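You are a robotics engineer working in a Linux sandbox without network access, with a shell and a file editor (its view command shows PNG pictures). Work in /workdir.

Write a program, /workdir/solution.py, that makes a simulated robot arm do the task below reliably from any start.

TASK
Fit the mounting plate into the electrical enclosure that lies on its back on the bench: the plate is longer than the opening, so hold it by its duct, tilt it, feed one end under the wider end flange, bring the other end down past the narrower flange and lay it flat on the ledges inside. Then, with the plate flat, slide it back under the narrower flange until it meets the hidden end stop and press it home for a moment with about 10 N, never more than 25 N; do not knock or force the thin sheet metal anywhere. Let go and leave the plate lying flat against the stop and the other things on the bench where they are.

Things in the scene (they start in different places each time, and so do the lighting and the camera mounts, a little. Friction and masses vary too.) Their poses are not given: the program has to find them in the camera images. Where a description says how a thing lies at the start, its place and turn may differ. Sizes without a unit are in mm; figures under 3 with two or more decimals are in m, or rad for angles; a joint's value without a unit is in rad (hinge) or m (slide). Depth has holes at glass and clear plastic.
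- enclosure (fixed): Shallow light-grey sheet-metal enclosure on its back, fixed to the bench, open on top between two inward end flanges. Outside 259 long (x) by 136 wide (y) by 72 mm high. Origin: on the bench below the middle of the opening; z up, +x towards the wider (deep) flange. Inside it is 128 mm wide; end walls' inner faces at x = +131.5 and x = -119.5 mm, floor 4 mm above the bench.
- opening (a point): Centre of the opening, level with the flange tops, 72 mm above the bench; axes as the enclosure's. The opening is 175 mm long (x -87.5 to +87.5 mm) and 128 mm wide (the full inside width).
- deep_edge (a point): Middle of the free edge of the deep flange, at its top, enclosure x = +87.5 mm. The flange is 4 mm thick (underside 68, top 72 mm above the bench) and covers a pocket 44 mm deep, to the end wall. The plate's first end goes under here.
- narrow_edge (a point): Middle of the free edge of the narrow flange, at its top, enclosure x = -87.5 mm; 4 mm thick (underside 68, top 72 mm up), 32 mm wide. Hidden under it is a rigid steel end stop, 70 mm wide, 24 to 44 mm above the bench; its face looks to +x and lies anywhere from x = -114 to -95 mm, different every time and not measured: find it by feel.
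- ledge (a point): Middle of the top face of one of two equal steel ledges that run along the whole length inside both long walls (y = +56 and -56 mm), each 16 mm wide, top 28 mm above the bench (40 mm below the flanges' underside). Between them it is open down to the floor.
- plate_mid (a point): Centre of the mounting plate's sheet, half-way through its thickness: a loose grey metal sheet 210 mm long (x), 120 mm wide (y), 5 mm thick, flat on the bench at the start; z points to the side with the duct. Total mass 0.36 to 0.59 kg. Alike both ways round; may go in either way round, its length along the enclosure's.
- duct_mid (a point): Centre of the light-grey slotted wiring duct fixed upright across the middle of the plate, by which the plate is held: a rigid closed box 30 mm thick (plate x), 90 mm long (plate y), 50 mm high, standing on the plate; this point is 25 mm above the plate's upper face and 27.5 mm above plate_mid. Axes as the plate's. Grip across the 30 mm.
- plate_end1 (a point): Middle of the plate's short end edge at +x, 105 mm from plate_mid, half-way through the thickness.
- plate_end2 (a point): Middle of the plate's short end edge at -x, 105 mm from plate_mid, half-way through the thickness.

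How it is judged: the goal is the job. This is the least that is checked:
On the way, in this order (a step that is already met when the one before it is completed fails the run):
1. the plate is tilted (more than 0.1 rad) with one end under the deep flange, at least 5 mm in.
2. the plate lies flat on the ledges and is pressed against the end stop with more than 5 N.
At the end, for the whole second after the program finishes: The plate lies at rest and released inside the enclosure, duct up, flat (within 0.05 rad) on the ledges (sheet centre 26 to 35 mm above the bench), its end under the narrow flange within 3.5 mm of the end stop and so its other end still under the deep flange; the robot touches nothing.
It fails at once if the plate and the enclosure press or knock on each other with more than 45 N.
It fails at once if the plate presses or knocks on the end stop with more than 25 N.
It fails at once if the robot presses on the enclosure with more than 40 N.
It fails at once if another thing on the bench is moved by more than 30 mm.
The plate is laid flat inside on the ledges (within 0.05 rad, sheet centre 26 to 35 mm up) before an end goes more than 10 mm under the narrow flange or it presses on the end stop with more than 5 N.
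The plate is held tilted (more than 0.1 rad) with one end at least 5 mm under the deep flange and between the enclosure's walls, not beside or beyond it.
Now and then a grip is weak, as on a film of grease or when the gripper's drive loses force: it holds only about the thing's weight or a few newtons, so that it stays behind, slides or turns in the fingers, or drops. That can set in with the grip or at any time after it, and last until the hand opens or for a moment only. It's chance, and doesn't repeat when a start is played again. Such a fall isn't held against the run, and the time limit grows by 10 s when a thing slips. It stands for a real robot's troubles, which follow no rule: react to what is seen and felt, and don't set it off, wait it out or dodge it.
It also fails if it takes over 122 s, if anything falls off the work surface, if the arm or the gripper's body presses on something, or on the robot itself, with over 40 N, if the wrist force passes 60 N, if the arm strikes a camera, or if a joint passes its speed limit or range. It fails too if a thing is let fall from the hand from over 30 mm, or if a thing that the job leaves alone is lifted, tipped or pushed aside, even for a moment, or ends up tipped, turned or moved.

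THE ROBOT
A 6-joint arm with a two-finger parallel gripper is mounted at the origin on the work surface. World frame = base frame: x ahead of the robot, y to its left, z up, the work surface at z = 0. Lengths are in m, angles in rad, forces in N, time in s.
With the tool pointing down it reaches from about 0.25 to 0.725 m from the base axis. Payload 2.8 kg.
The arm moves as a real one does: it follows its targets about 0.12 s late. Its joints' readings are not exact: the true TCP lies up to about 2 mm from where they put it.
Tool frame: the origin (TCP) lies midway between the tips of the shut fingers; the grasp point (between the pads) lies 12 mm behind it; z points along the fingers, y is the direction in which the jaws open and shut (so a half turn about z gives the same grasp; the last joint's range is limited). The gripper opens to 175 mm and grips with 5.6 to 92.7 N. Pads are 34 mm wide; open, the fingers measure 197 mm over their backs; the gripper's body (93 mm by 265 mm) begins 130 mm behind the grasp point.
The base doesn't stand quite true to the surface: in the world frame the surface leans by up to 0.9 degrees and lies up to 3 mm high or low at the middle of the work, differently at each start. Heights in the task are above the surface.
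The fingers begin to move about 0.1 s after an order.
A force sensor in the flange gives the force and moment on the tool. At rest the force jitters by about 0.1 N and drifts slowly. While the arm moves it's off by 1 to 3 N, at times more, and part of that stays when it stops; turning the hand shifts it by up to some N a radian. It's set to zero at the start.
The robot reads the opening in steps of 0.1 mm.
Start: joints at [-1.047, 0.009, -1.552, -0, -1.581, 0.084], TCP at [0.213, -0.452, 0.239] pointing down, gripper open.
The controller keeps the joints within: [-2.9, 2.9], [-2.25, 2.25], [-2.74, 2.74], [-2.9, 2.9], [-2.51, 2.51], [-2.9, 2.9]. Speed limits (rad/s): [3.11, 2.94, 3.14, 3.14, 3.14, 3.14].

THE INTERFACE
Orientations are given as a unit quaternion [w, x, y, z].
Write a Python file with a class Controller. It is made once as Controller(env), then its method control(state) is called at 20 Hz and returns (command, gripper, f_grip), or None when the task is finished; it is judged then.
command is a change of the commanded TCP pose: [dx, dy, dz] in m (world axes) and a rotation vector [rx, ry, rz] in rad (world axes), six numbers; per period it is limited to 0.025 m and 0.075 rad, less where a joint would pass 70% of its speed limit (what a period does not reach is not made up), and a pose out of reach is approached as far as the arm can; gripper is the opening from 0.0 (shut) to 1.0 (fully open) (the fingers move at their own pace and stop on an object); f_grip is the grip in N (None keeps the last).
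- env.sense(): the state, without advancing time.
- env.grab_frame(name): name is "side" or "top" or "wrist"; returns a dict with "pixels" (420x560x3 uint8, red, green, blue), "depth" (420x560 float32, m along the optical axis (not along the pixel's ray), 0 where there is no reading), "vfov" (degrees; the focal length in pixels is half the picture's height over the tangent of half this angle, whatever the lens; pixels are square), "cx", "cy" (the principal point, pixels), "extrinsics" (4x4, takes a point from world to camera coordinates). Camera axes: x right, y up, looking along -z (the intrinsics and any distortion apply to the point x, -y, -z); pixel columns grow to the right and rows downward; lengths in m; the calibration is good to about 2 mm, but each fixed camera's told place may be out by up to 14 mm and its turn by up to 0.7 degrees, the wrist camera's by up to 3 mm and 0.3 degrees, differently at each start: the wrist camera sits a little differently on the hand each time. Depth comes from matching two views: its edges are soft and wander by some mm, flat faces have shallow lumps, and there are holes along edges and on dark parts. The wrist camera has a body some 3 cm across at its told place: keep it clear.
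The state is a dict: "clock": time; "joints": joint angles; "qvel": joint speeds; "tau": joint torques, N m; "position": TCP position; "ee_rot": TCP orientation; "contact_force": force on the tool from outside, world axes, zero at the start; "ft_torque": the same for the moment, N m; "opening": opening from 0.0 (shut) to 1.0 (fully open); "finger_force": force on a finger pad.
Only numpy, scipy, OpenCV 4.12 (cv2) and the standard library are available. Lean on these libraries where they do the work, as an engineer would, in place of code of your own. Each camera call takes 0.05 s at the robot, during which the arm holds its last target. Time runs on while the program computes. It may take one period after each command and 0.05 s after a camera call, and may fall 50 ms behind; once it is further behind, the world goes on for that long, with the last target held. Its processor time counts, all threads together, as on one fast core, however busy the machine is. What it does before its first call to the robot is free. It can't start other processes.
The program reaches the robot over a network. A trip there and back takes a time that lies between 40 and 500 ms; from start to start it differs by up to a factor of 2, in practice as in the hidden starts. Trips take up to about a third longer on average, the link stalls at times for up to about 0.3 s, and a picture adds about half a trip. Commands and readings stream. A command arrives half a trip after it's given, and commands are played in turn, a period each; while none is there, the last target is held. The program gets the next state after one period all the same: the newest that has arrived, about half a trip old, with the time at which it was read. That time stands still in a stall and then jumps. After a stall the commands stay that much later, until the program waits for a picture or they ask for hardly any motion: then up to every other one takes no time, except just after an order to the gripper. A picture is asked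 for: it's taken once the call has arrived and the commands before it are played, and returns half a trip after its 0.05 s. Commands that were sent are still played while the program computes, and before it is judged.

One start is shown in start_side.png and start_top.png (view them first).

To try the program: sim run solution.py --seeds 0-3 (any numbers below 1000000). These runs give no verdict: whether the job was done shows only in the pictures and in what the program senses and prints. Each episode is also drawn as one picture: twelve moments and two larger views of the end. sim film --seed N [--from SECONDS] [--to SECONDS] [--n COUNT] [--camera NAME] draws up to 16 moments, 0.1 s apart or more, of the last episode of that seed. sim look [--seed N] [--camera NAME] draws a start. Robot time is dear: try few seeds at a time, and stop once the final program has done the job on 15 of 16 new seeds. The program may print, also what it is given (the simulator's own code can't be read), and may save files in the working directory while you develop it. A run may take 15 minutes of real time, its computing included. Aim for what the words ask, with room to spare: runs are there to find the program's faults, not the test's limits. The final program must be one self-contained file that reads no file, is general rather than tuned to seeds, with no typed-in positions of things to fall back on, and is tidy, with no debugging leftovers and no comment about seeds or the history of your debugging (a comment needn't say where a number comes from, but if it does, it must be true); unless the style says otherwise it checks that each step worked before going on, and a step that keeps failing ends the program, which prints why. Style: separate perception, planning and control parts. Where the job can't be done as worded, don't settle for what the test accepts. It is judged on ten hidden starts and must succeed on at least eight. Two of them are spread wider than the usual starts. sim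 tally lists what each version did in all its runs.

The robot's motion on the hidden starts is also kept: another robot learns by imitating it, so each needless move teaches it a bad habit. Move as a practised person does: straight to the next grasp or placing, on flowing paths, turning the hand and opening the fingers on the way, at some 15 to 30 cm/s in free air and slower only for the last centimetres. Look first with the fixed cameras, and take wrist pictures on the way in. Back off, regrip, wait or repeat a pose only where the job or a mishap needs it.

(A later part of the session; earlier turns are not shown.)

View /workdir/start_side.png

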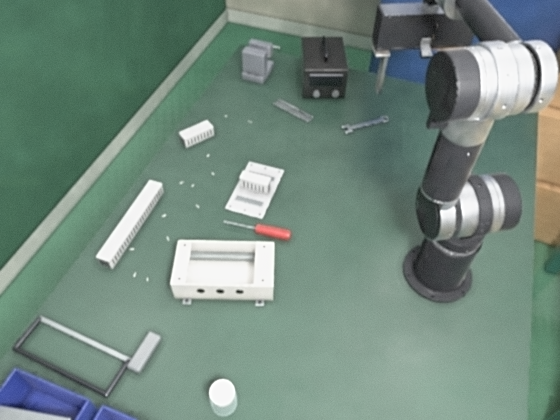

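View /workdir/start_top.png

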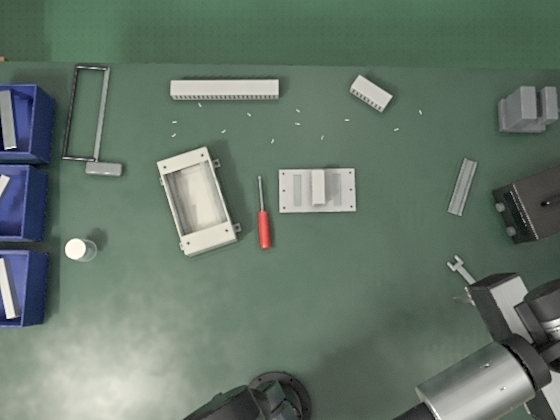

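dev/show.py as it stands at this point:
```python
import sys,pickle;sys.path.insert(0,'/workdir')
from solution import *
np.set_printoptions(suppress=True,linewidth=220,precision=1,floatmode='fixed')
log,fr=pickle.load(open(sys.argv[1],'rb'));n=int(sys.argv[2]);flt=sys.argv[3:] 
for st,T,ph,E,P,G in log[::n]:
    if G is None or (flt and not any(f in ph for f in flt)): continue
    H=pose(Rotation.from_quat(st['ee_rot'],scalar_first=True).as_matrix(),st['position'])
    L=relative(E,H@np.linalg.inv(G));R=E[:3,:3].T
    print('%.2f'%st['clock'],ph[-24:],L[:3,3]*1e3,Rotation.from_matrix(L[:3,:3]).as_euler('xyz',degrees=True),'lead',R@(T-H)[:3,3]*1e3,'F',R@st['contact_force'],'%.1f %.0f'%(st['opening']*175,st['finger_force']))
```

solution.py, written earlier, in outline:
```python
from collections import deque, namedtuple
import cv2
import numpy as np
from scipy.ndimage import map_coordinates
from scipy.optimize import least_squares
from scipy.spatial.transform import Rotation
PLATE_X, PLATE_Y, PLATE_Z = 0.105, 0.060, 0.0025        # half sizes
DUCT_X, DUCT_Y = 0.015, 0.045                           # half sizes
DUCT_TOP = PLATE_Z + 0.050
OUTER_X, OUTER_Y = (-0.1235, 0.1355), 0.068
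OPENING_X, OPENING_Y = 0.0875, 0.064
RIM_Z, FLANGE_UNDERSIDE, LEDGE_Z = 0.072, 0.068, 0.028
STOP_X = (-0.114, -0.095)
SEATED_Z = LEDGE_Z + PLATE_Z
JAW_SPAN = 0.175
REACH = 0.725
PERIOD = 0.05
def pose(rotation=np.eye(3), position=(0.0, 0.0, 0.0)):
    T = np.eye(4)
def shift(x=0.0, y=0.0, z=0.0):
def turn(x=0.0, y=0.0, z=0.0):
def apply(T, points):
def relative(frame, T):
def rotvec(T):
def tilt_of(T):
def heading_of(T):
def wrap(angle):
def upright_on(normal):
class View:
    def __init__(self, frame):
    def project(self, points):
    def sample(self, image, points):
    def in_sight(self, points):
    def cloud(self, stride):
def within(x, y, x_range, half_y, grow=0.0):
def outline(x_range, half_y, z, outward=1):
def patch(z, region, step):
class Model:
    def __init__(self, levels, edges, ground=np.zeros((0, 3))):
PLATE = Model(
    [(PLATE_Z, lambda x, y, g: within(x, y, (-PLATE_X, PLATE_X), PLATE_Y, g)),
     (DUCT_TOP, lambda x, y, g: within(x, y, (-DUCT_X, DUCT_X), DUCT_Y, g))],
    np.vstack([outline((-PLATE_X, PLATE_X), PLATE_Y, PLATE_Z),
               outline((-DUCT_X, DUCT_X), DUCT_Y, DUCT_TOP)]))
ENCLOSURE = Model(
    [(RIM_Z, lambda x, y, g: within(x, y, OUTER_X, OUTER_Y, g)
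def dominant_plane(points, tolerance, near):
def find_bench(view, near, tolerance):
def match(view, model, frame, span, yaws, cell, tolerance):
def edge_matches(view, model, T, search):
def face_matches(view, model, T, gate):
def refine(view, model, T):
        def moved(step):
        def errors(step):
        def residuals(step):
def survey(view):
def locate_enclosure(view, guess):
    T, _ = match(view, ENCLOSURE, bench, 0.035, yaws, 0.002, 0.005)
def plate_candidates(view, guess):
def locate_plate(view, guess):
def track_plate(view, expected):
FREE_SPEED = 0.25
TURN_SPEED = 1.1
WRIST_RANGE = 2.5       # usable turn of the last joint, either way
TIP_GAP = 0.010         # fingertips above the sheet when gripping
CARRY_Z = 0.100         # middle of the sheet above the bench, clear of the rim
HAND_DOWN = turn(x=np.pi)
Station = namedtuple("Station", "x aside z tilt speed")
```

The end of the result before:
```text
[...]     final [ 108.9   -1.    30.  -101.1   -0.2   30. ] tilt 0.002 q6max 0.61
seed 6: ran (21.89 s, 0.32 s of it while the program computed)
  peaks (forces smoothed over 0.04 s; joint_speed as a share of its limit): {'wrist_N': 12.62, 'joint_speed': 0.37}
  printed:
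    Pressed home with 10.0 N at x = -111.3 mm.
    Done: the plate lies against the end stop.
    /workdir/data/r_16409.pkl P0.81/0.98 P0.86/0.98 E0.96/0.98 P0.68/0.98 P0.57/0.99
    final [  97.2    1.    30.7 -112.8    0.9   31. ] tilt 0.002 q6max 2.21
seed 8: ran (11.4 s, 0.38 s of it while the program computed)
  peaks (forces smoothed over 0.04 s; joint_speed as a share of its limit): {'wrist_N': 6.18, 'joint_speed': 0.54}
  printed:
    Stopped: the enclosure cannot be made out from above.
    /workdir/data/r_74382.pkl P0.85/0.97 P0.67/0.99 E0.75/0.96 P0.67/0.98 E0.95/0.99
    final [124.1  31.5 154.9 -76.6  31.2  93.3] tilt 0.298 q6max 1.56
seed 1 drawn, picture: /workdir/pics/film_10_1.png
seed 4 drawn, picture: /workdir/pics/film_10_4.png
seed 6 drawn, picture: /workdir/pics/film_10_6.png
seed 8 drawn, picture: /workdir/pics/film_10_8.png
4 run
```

```bash
cd /workdir; python3 dev/show.py data/r_70045.pkl 3 insert press let_go | awk 'NR<45 || NR>62';python3 dev/show.py data/r_16409.pkl 3 insert ease; python3 - <<'E'
import sys,pickle;sys.path.insert(0,'/workdir')
import solution as A
from solution import *
np.set_printoptions(suppress=True,linewidth=220,precision=2,floatmode='fixed')
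log,fr=pickle.load(open('data/r_74382.pkl','rb'))
cv2.imwrite('pics/w0.png',np.vstack([np.hstack([f[1]['pixels'][...,::-1] for f in fr[i:i+2]]) for i in (0,2)]))
def s(T): return 'None' if T is None else f'{T[:3,3]*1e3} {Rotation.from_matrix(T[:3,:3]).as_euler("xyz",degrees=True)}'
print([s(T) for T in survey(View(fr[0][1]))])
m0=A.match
def mt(v,m,f,sp,yaws,c,t):
    o=m0(v,m,f,sp,yaws,c,t);n=len(yaws)//2
    print('  match',s(o[0]),o[1],[m0(v,m,f,sp,y,c,t)[1] for y in (yaws[:n],yaws[n:])]);return o
A.match=mt
survey(View(fr[0][1]))
E=log[100][3];print(s(E))
for f in fr[2:]:
    E=locate_enclosure(View(f[1]),E);print(s(E))
E
```

View /workdir/pics/w0.png

```text
9.43 fit_plate/insert/move [-26.9 -29.0 125.0] [-1.0 17.5  1.8] lead [ 0.4  2.3 -1.1] F [ 0.6 -0.4 -5.2] 29.9 30
9.57 fit_plate/insert/move [-26.9 -29.0 125.0] [-1.0 17.5  1.8] lead [ 1.5 11.7 -2.9] F [ 0.5 -0.2 -4.9] 29.9 30
9.72 fit_plate/insert/move [-26.9 -28.4 125.0] [-1.0 17.6  1.7] lead [ 2.3 20.8 -5.5] F [ 0.4 -0.2 -5.0] 29.9 30
9.87 fit_plate/insert/move [-27.3 -24.3 124.4] [-0.9 17.6  1.3] lead [ 3.0 21.3 -8.9] F [ 0.1 -1.0 -5.1] 29.9 30
10.02 fit_plate/insert/move [-25.7 -13.4 122.0] [-0.3 17.4  0.6] lead [  1.3  12.9 -12.0] F [ 0.3 -0.4 -5.2] 29.9 30
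10.18 fit_plate/insert/move [-24.5  -5.0 118.3] [-0.0 17.2  0.0] lead [  0.2   5.0 -16.7] F [ 0.2  0.1 -4.6] 29.9 30
10.32 fit_plate/insert/move [-24.3  -1.5 114.3] [ 0.0 17.2 -0.1] lead [  0.1   1.5 -21.7] F [ 0.5  0.3 -4.6] 29.9 30
10.47 fit_plate/insert/move [-25.1   1.6 109.0] [ 0.2 17.1 -0.0] lead [  1.9  -1.5 -24.5] F [-0.1  0.0 -4.1] 29.9 30
10.62 fit_plate/insert/move [-23.7   2.7 100.0] [ 0.2 16.7 -0.1] lead [  6.2  -2.6 -19.7] F [ 0.4  0.7 -5.6] 29.9 30
10.78 fit_plate/insert/move [-23.1   1.5  90.0] [ 0.1 16.3 -0.1] lead [ 13.6  -1.5 -12.1] F [ 0.5 -0.5 -5.0] 29.9 30
10.93 fit_plate/insert/move [-20.9   0.3  82.8] [ 0.0 16.0 -0.0] lead [19.5 -0.2 -7.1] F [ 0.2  0.4 -4.4] 29.9 30
11.07 fit_plate/insert/move [-14.9  -1.9  77.5] [-0.1 15.6  0.1] lead [21.4  1.9 -4.0] F [ 0.2 -0.7 -5.2] 29.9 30
11.22 fit_plate/insert/move [-6.7 -0.6 76.7] [-0.0 15.5  0.1] lead [21.2  0.6 -5.4] F [ 0.6 -0.0 -5.0] 29.9 30
11.38 fit_plate/insert/move [ 1.6  0.2 75.3] [ 0.1 15.4  0.0] lead [19.2 -0.1 -6.9] F [-0.5 -0.0 -4.7] 29.9 30
11.52 fit_plate/insert/move [ 9.4  0.3 73.2] [ 0.1 15.2 -0.0] lead [12.7 -0.3 -9.4] F [ 0.2  0.3 -5.0] 29.9 30
11.67 fit_plate/insert/move [17.2  0.5 71.0] [ 0.1 15.0 -0.0] lead [  4.4  -0.5 -12.2] F [ 1.4  0.2 -5.4] 29.9 30
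11.82 fit_plate/insert/move [22.7  2.7 68.5] [ 0.3 14.2 -0.1] lead [ -1.6  -2.6 -14.4] F [ 1.7  0.1 -4.6] 29.9 30
11.97 fit_plate/insert/move [23.7  1.9 63.1] [ 0.2 12.7 -0.2] lead [ -3.2  -1.9 -13.4] F [ 0.4  0.6 -4.8] 29.9 30
12.12 fit_plate/insert/move [22.6  0.8 57.0] [ 0.1 10.7 -0.0] lead [ -2.9  -0.8 -11.5] F [-0.2  0.1 -5.4] 29.9 30
12.28 fit_plate/insert/move [21.9  0.4 52.4] [0.1 8.6 0.0] lead [ -3.1  -0.4 -10.9] F [ 0.1 -0.3 -5.0] 29.9 30
12.42 fit_plate/insert/move [21.1  0.2 48.4] [0.1 6.7 0.0] lead [ -3.2  -0.2 -10.8] F [ 0.3  0.1 -4.3] 29.9 30
12.57 fit_plate/insert/move [20.4  0.3 44.2] [0.1 4.8 0.0] lead [ -3.1  -0.3 -10.0] F [-0.3 -0.5 -4.4] 29.9 30
12.72 fit_plate/insert/move [19.5  0.4 40.3] [0.1 3.0 0.0] lead [-2.2 -0.4 -7.2] F [ 0.2 -0.0 -4.7] 29.9 30
12.88 it_plate/insert/set_down [18.5  0.3 36.4] [0.1 1.3 0.0] lead [-0.8 -0.3 -3.4] F [-0.8 -0.2 -5.2] 29.9 30
13.03 it_plate/insert/set_down [17.8  0.0 33.5] [0.0 0.2 0.0] lead [ 0.1 -0.0 -1.1] F [-0.6 -0.2 -5.0] 29.9 30
13.17 it_plate/insert/set_down [18.0  0.2 33.4] [0.1 0.0 0.0] lead [-0.0 -0.2 -1.4] F [-0.4 -0.2 -4.5] 29.9 30
13.32 it_plate/insert/set_down [18.1  0.3 33.4] [ 0.1 -0.0 -0.0] lead [-0.1 -0.3 -1.5] F [-0.5 -0.0 -5.0] 29.9 30
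13.47 it_plate/insert/set_down [18.1  0.3 33.4] [ 0.1 -0.0 -0.0] lead [-0.1 -0.3 -1.6] F [-0.2 -0.2 -4.8] 29.9 30
13.62 it_plate/insert/set_down [18.2  0.3 33.4] [ 0.1 -0.0 -0.0] lead [-0.2 -0.3 -1.7] F [-0.2 -0.2 -5.1] 29.9 30
13.78 it_plate/insert/set_down [18.3  0.2 33.0] [ 0.0 -0.0 -0.0] lead [-0.3 -0.2 -1.4] F [-0.6 -0.3 -5.2] 29.9 30
13.93 it_plate/insert/set_down [18.2  0.2 32.8] [ 0.0 -0.0 -0.0] lead [-0.2 -0.2 -1.4] F [-0.5 -0.5 -5.4] 29.9 30
14.06 it_plate/insert/set_down [17.9  0.5 32.7] [ 0.1  0.0 -0.0] lead [ 0.1 -0.5 -1.4] F [-0.7 -0.3 -5.3] 29.9 30
14.22 it_plate/insert/set_down [17.7  0.7 32.6] [ 0.1  0.0 -0.0] lead [ 0.3 -0.7 -1.4] F [-0.6 -0.2 -5.4] 29.9 30
14.38 it_plate/insert/set_down [17.7  0.7 32.5] [ 0.1  0.0 -0.0] lead [ 0.3 -0.7 -1.4] F [-0.4 -0.4 -4.9] 29.9 30
14.52 it_plate/insert/set_down [17.9  0.5 32.1] [ 0.1  0.0 -0.0] lead [ 0.1 -0.5 -1.1] F [-0.3 -0.5 -5.3] 29.9 30
14.67 it_plate/insert/set_down [18.0  0.4 31.8] [ 0.1  0.0 -0.0] lead [ 0.0 -0.4 -1.1] F [-0.6 -0.3 -5.2] 29.9 30
14.82 it_plate/insert/set_down [18.0  0.4 31.7] [ 0.1  0.0 -0.0] lead [-0.0 -0.3 -1.1] F [-0.3 -0.2 -5.3] 29.9 30
14.97 it_plate/insert/set_down [18.0  0.4 31.5] [ 0.1  0.0 -0.0] lead [-0.0 -0.3 -1.1] F [-0.6 -0.3 -5.0] 29.9 30
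15.12 it_plate/insert/set_down [18.0  0.4 31.3] [ 0.1  0.0 -0.0] lead [-0.0 -0.4 -1.1] F [-0.3 -0.2 -4.9] 29.9 30
15.28 it_plate/insert/set_down [18.1  0.4 31.1] [ 0.1  0.0 -0.0] lead [-0.1 -0.3 -1.1] F [-0.2 -0.6 -5.3] 29.9 30
15.43 it_plate/insert/set_down [18.0  0.4 31.0] [ 0.1  0.0 -0.0] lead [ 0.0 -0.4 -1.1] F [-0.3 -0.1 -3.8] 29.9 30
15.57 it_plate/insert/set_down [17.9  0.4 30.9] [0.1 0.0 0.0] lead [ 0.1 -0.4 -1.2] F [ 0.1 -0.4 -2.7] 29.9 30
15.72 ate/press_home/ease/wait [17.9  0.5 30.9] [ 0.1  0.0 -0.0] lead [ 0.1 -0.5 -1.1] F [ 0.6 -0.0 -0.7] 29.9 30
15.87 ess_home/slide_and_press [18.5  0.7 30.9] [-0.4  0.0  0.1] lead [-0.4 -0.5 -1.1] F [1.0 0.0 1.1] 29.9 30
19.12 ess_home/slide_and_press [ 5.2  0.7 30.4] [-0.4  0.0  0.1] lead [-2.2 -0.5 -0.6] F [ 1.0  0.3 -0.9] 33.1 0
19.26 ess_home/slide_and_press [ 4.2  0.6 30.4] [-0.4  0.0  0.1] lead [-2.2 -0.4 -0.6] F [ 0.9  0.5 -0.6] 33.1 0
19.42 ess_home/slide_and_press [ 3.4  0.6 30.4] [-0.4  0.0  0.1] lead [-2.2 -0.4 -0.6] F [ 0.5  0.3 -0.5] 33.1 0
19.57 ess_home/slide_and_press [ 2.7  0.5 30.4] [-0.4  0.0  0.1] lead [-2.2 -0.4 -0.6] F [ 0.7  0.3 -0.5] 33.1 0
19.72 ess_home/slide_and_press [ 1.7  0.6 30.4] [-0.4  0.0  0.1] lead [-2.2 -0.4 -0.6] F [ 1.1 -0.2 -0.1] 33.1 0
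19.87 ess_home/slide_and_press [ 1.0  0.6 30.4] [-0.4  0.0  0.1] lead [-2.2 -0.4 -0.6] F [ 0.9  0.1 -0.5] 33.1 1
20.02 ess_home/slide_and_press [ 0.2  0.6 30.4] [-0.4  0.0  0.1] lead [-2.2 -0.4 -0.6] F [ 1.2  0.2 -0.4] 33.1 1
20.16 ess_home/slide_and_press [-0.8  0.5 30.4] [-0.4  0.0  0.1] lead [-2.2 -0.3 -0.6] F [ 0.8 -0.3  0.0] 33.1 1
20.31 ess_home/slide_and_press [-1.4  0.5 30.4] [-0.4  0.0  0.1] lead [-2.2 -0.3 -0.7] F [ 1.0 -0.1 -0.4] 33.1 1
20.47 ess_home/slide_and_press [-2.4  0.5 30.4] [-0.4  0.0  0.1] lead [-2.2 -0.3 -0.6] F [ 0.9  0.1 -0.1] 33.1 1
20.62 ess_home/slide_and_press [-3.3  0.5 30.4] [-0.4  0.0  0.1] lead [-2.2 -0.3 -0.6] F [1.2 0.2 0.4] 33.1 1
20.77 ess_home/slide_and_press [-4.0  0.5 30.4] [-0.4  0.0  0.1] lead [-2.2 -0.3 -0.6] F [1.1 0.3 0.6] 33.1 1
20.91 ess_home/slide_and_press [-4.9  0.5 30.4] [-0.4  0.0  0.1] lead [-2.2 -0.3 -0.6] F [1.3 0.2 0.2] 33.1 1
21.07 ess_home/slide_and_press [-5.7  0.5 30.4] [-0.4  0.0  0.1] lead [-2.2 -0.3 -0.6] F [ 1.0 -0.0  0.7] 33.1 1
21.20 ess_home/slide_and_press [-6.4  0.5 30.4] [-0.4  0.0  0.1] lead [-2.2 -0.3 -0.6] F [0.7 0.1 0.2] 33.1 1
21.37 ess_home/slide_and_press [-7.4  0.5 30.4] [-0.4  0.0  0.1] lead [-2.2 -0.3 -0.6] F [0.6 0.1 0.7] 33.1 1
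21.51 ess_home/slide_and_press [-8.1  0.5 30.4] [-0.4  0.0  0.1] lead [-2.2 -0.3 -0.6] F [ 1.1 -0.1  0.6] 33.1 1
21.67 ess_home/slide_and_press [-9.0  0.5 30.4] [-0.4  0.0  0.1] lead [-2.2 -0.3 -0.6] F [ 1.2 -0.1  0.9] 33.1 1
21.82 ess_home/slide_and_press [-9.1  0.3 30.4] [-0.4 -0.1  0.1] lead [-2.3 -0.1 -0.6] F [5.1 0.5 3.5] 33.1 3
21.97 ess_home/slide_and_press [-9.2  0.0 30.4] [-0.5 -0.1  0.0] lead [-2.3  0.1 -0.6] F [8.3 0.5 4.4] 33.1 4
22.11 ess_home/slide_and_press [-9.2 -0.1 30.3] [-0.5 -0.2  0.0] lead [-2.3  0.2 -0.5] F [10.5  1.4  5.5] 33.2 5
22.27 ess_home/slide_and_press [-9.2 -0.1 30.3] [-0.5 -0.2 -0.0] lead [-2.3  0.2 -0.6] F [10.7  1.5  5.6] 33.2 6
22.41 ess_home/slide_and_press [-9.2 -0.1 30.3] [-0.5 -0.2 -0.0] lead [-2.3  0.2 -0.5] F [11.0  1.0  5.7] 33.2 6
22.56 et_go/release/wait_until [-9.2 -0.1 30.3] [-0.5 -0.2 -0.0] lead [-2.3  0.2 -0.5] F [11.0  1.5  6.1] 33.2 6
22.72 et_go/release/wait_until [-9.2 -0.1 30.3] [-0.5 -0.2 -0.0] lead [-2.3  0.2 -0.5] F [11.2  1.0  5.7] 33.2 6
22.87 et_go/release/wait_until [-9.2 -0.1 30.3] [-0.5 -0.2 -0.0] lead [-2.3  0.2 -0.5] F [11.0  1.2  5.8] 33.2 6
23.01 fit_plate/let_go/move [-10.4  -0.3  30.4] [-0.5 -0.1  0.1] lead [-1.2  0.4  0.3] F [-0.4 -0.3  0.4] 50.7 0
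23.16 fit_plate/let_go/move [-11.3  -0.1  30.4] [-0.4 -0.0  0.1] lead [-0.1  0.2 11.3] F [-0.3 -0.2  0.4] 65.4 0
23.32 fit_plate/let_go/move [-11.5   0.1  30.5] [-0.4 -0.0  0.1] lead [ 0.4 -0.2 35.3] F [-0.1 -0.4 -0.2] 66.0 0
23.46 fit_plate/let_go/move [-12.1   0.6  32.2] [-0.4  0.0  0.1] lead [ 1.4 -0.8 59.4] F [-0.8 -0.2 -1.4] 66.0 0
23.62 fit_plate/let_go/move [-11.0  -0.2  49.0] [-0.5 -0.1  0.1] lead [ 0.5 -0.1 58.0] F [-0.3  0.2 -1.0] 66.0 0
23.77 fit_plate/let_go/move [-11.8   0.7  76.7] [-0.3  0.1  0.1] lead [ 1.3 -1.0 33.1] F [-0.8  0.1  0.2] 66.0 0
7.76 fit_plate/insert/move [-22.1 -37.5 126.7] [-0.2 17.2  0.4] lead [-0.2  2.3 -1.5] F [-2.3  1.4 -4.5] 29.9 30
7.91 fit_plate/insert/move [-22.2 -37.4 126.6] [-0.2 17.2  0.4] lead [-0.7 11.8 -3.1] F [-2.3  1.3 -4.3] 29.9 30
8.06 fit_plate/insert/move [-22.0 -37.1 125.8] [-0.1 17.2  0.4] lead [-1.8 23.1 -4.4] F [-1.9  0.2 -4.0] 29.9 30
8.20 fit_plate/insert/move [-22.2 -29.9 123.0] [ 0.1 17.1  0.5] lead [-2.0 24.4 -4.6] F [-1.8  0.6 -4.7] 29.9 30
8.36 fit_plate/insert/move [-23.5 -17.1 121.7] [ 0.1 17.2  0.2] lead [-0.8 15.2 -7.5] F [-1.8  1.4 -4.1] 29.9 30
8.51 fit_plate/insert/move [-24.5  -7.1 119.9] [ 0.1 17.2  0.0] lead [  0.2   7.0 -12.0] F [-2.0  1.6 -4.2] 29.9 30
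8.66 fit_plate/insert/move [-24.6  -2.4 116.1] [ 0.1 17.2 -0.0] lead [  0.3   2.4 -16.9] F [-1.9  1.2 -4.0] 29.9 30
8.80 fit_plate/insert/move [-24.7  -0.8 112.1] [-0.0 17.2 -0.0] lead [  0.5   0.8 -21.9] F [-1.8  1.2 -4.0] 29.9 30
8.96 fit_plate/insert/move [-24.8  -0.5 104.1] [-0.1 17.0 -0.0] lead [  2.7   0.4 -21.3] F [-2.0  0.9 -4.1] 29.9 30
9.11 fit_plate/insert/move [-24.1  -0.1  93.7] [ 0.0 16.5  0.0] lead [  8.9   0.1 -14.1] F [-1.9  1.1 -5.0] 29.9 30
9.26 fit_plate/insert/move [-22.8   0.2  85.0] [ 0.1 16.1  0.0] lead [15.5 -0.2 -7.7] F [-2.7  1.2 -5.1] 29.9 30
9.41 fit_plate/insert/move [-17.3   2.3  78.6] [ 0.2 15.7 -0.1] lead [18.1 -2.2 -3.5] F [-3.2  1.6 -5.4] 29.9 30
9.56 fit_plate/insert/move [-10.2   1.5  77.1] [ 0.1 15.6 -0.1] lead [18.9 -1.4 -4.3] F [-2.5  1.7 -4.3] 29.9 30
9.71 fit_plate/insert/move [-3.1 -0.2 76.4] [-0.1 15.6 -0.0] lead [19.7  0.2 -5.8] F [-1.8  0.8 -4.7] 29.9 30
9.86 fit_plate/insert/move [ 5.4 -0.3 74.1] [-0.0 15.4 -0.0] lead [16.2  0.3 -6.8] F [-2.1  0.7 -4.9] 29.9 30
10.01 fit_plate/insert/move [13.8 -0.2 71.7] [-0.0 15.1  0.0] lead [ 8.1  0.2 -9.2] F [-1.9  0.9 -4.7] 29.9 30
10.16 fit_plate/insert/move [20.4 -0.4 69.4] [-0.0 14.6 -0.0] lead [  1.1   0.4 -11.9] F [-2.2  1.8 -3.1] 29.9 30
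10.31 fit_plate/insert/move [23.8 -1.5 64.8] [-0.0 13.3  0.2] lead [ -2.7   1.5 -12.0] F [-1.3  1.5 -4.2] 29.9 30
10.45 fit_plate/insert/move [22.9 -0.8 59.5] [ 0.0 11.7  0.1] lead [ -2.4   0.8 -11.0] F [-1.8  0.8 -4.8] 29.9 30
10.60 fit_plate/insert/move [22.5  0.0 54.3] [0.1 9.7 0.0] lead [-2.8  0.0 -9.9] F [-1.7  1.4 -4.6] 29.9 30
10.76 fit_plate/insert/move [21.6  0.2 49.9] [ 0.1  7.6 -0.0] lead [-2.7 -0.2 -9.4] F [-1.3  1.9 -5.0] 29.9 30
10.91 fit_plate/insert/move [20.8  0.2 45.8] [ 0.0  5.7 -0.0] lead [-2.9 -0.2 -9.3] F [-1.4  1.8 -4.7] 29.9 30
11.06 fit_plate/insert/move [19.9  0.1 42.1] [ 0.0  4.0 -0.0] lead [-2.6 -0.1 -8.5] F [-1.5  1.1 -4.9] 29.9 30
11.21 fit_plate/insert/move [19.0  0.1 38.2] [0.0 2.2 0.0] lead [-1.5 -0.1 -5.2] F [-2.3  1.3 -4.9] 29.9 30
11.36 it_plate/insert/set_down [18.1  0.2 34.5] [ 0.1  0.7 -0.0] lead [-0.2 -0.2 -1.6] F [-2.0  1.4 -5.3] 29.9 30
11.51 it_plate/insert/set_down [18.0  0.4 32.8] [ 0.1  0.0 -0.0] lead [ 0.0 -0.3 -1.1] F [-1.8  1.3 -5.5] 29.9 30
11.66 it_plate/insert/set_down [18.1  0.2 33.0] [ 0.0 -0.0  0.0] lead [-0.1 -0.2 -1.4] F [-1.9  1.3 -5.3] 29.9 30
11.81 it_plate/insert/set_down [18.2  0.2 33.0] [ 0.0 -0.0  0.0] lead [-0.2 -0.2 -1.5] F [-1.8  1.1 -4.9] 29.9 30
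11.96 it_plate/insert/set_down [18.2  0.2 32.8] [ 0.0 -0.0  0.0] lead [-0.2 -0.2 -1.4] F [-1.9  1.4 -5.5] 29.9 30
12.11 it_plate/insert/set_down [18.4  0.3 32.4] [ 0.1 -0.1  0.0] lead [-0.3 -0.3 -1.2] F [-1.4  1.2 -5.4] 29.9 30
12.26 it_plate/insert/set_down [17.8  0.0 32.3] [ 0.0 -0.0  0.0] lead [ 0.2  0.0 -1.1] F [-1.6  1.5 -5.3] 29.9 30
12.41 it_plate/insert/set_down [17.5 -0.1 32.1] [0.0 0.0 0.0] lead [ 0.5  0.1 -1.1] F [-1.5  1.5 -5.0] 29.9 30
12.56 it_plate/insert/set_down [17.4 -0.2 32.0] [0.0 0.0 0.0] lead [ 0.6  0.2 -1.1] F [-1.8  1.4 -5.0] 29.9 30
12.70 it_plate/insert/set_down [17.5 -0.1 31.8] [0.0 0.0 0.0] lead [ 0.4  0.1 -1.1] F [-2.2  1.7 -2.3] 29.9 30
12.86 ate/press_home/ease/wait [17.6 -0.1 31.7] [0.0 0.0 0.0] lead [ 0.4  0.1 -1.0] F [-2.8  1.8 -0.4] 29.9 30
18.89 et_go/release/wait_until [-7.7  0.6 31.1] [-0.3 -0.2  0.2] lead [-2.4 -0.2 -0.2] F [ 9.4 -1.9  6.0] 33.2 5
19.04 et_go/release/wait_until [-7.7  0.6 31.1] [-0.3 -0.2  0.2] lead [-2.4 -0.2 -0.2] F [ 9.3 -1.8  6.0] 33.2 5
['[589.68 182.38   7.31] [   0.12   -0.30 -162.00]', '[ 535.41 -291.65    9.27] [ 0.17  0.28 72.00]']
  match [590.54 180.03   7.31] [   0.11   -0.30 -160.00] 0.6496349573135376 [0.6484184265136719, 0.6496349573135376]
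  match [589.68 182.38   7.31] [   0.12   -0.30 -162.00] 0.691918134689331 [0.691918134689331, 0.6537244319915771]
  match [ 542.54 -293.97    9.25] [ 0.17  0.28 72.00] 0.5936395525932312 [0.5936395525932312, 0.47999706864356995]
  match [ 535.41 -291.65    9.27] [ 0.17  0.28 72.00] 0.6172168850898743 [0.6045763492584229, 0.6172168850898743]
[595.68 188.90   0.33] [   0.12   -0.30 -162.00]
  match [591.65 187.03   3.75] [-2.33  0.29 18.00] 0.30462411046028137 [0.29150891304016113, 0.30462411046028137]
[592.60 191.06  -1.38] [ 0.18  0.28 17.65]
  match [592.60 191.06  -1.36] [   0.23   -0.29 -162.35] 0.5086579918861389 [0.42397186160087585, 0.5086579918861389]
[592.17 190.03  -1.83] [  -0.04   -0.20 -162.36]
```

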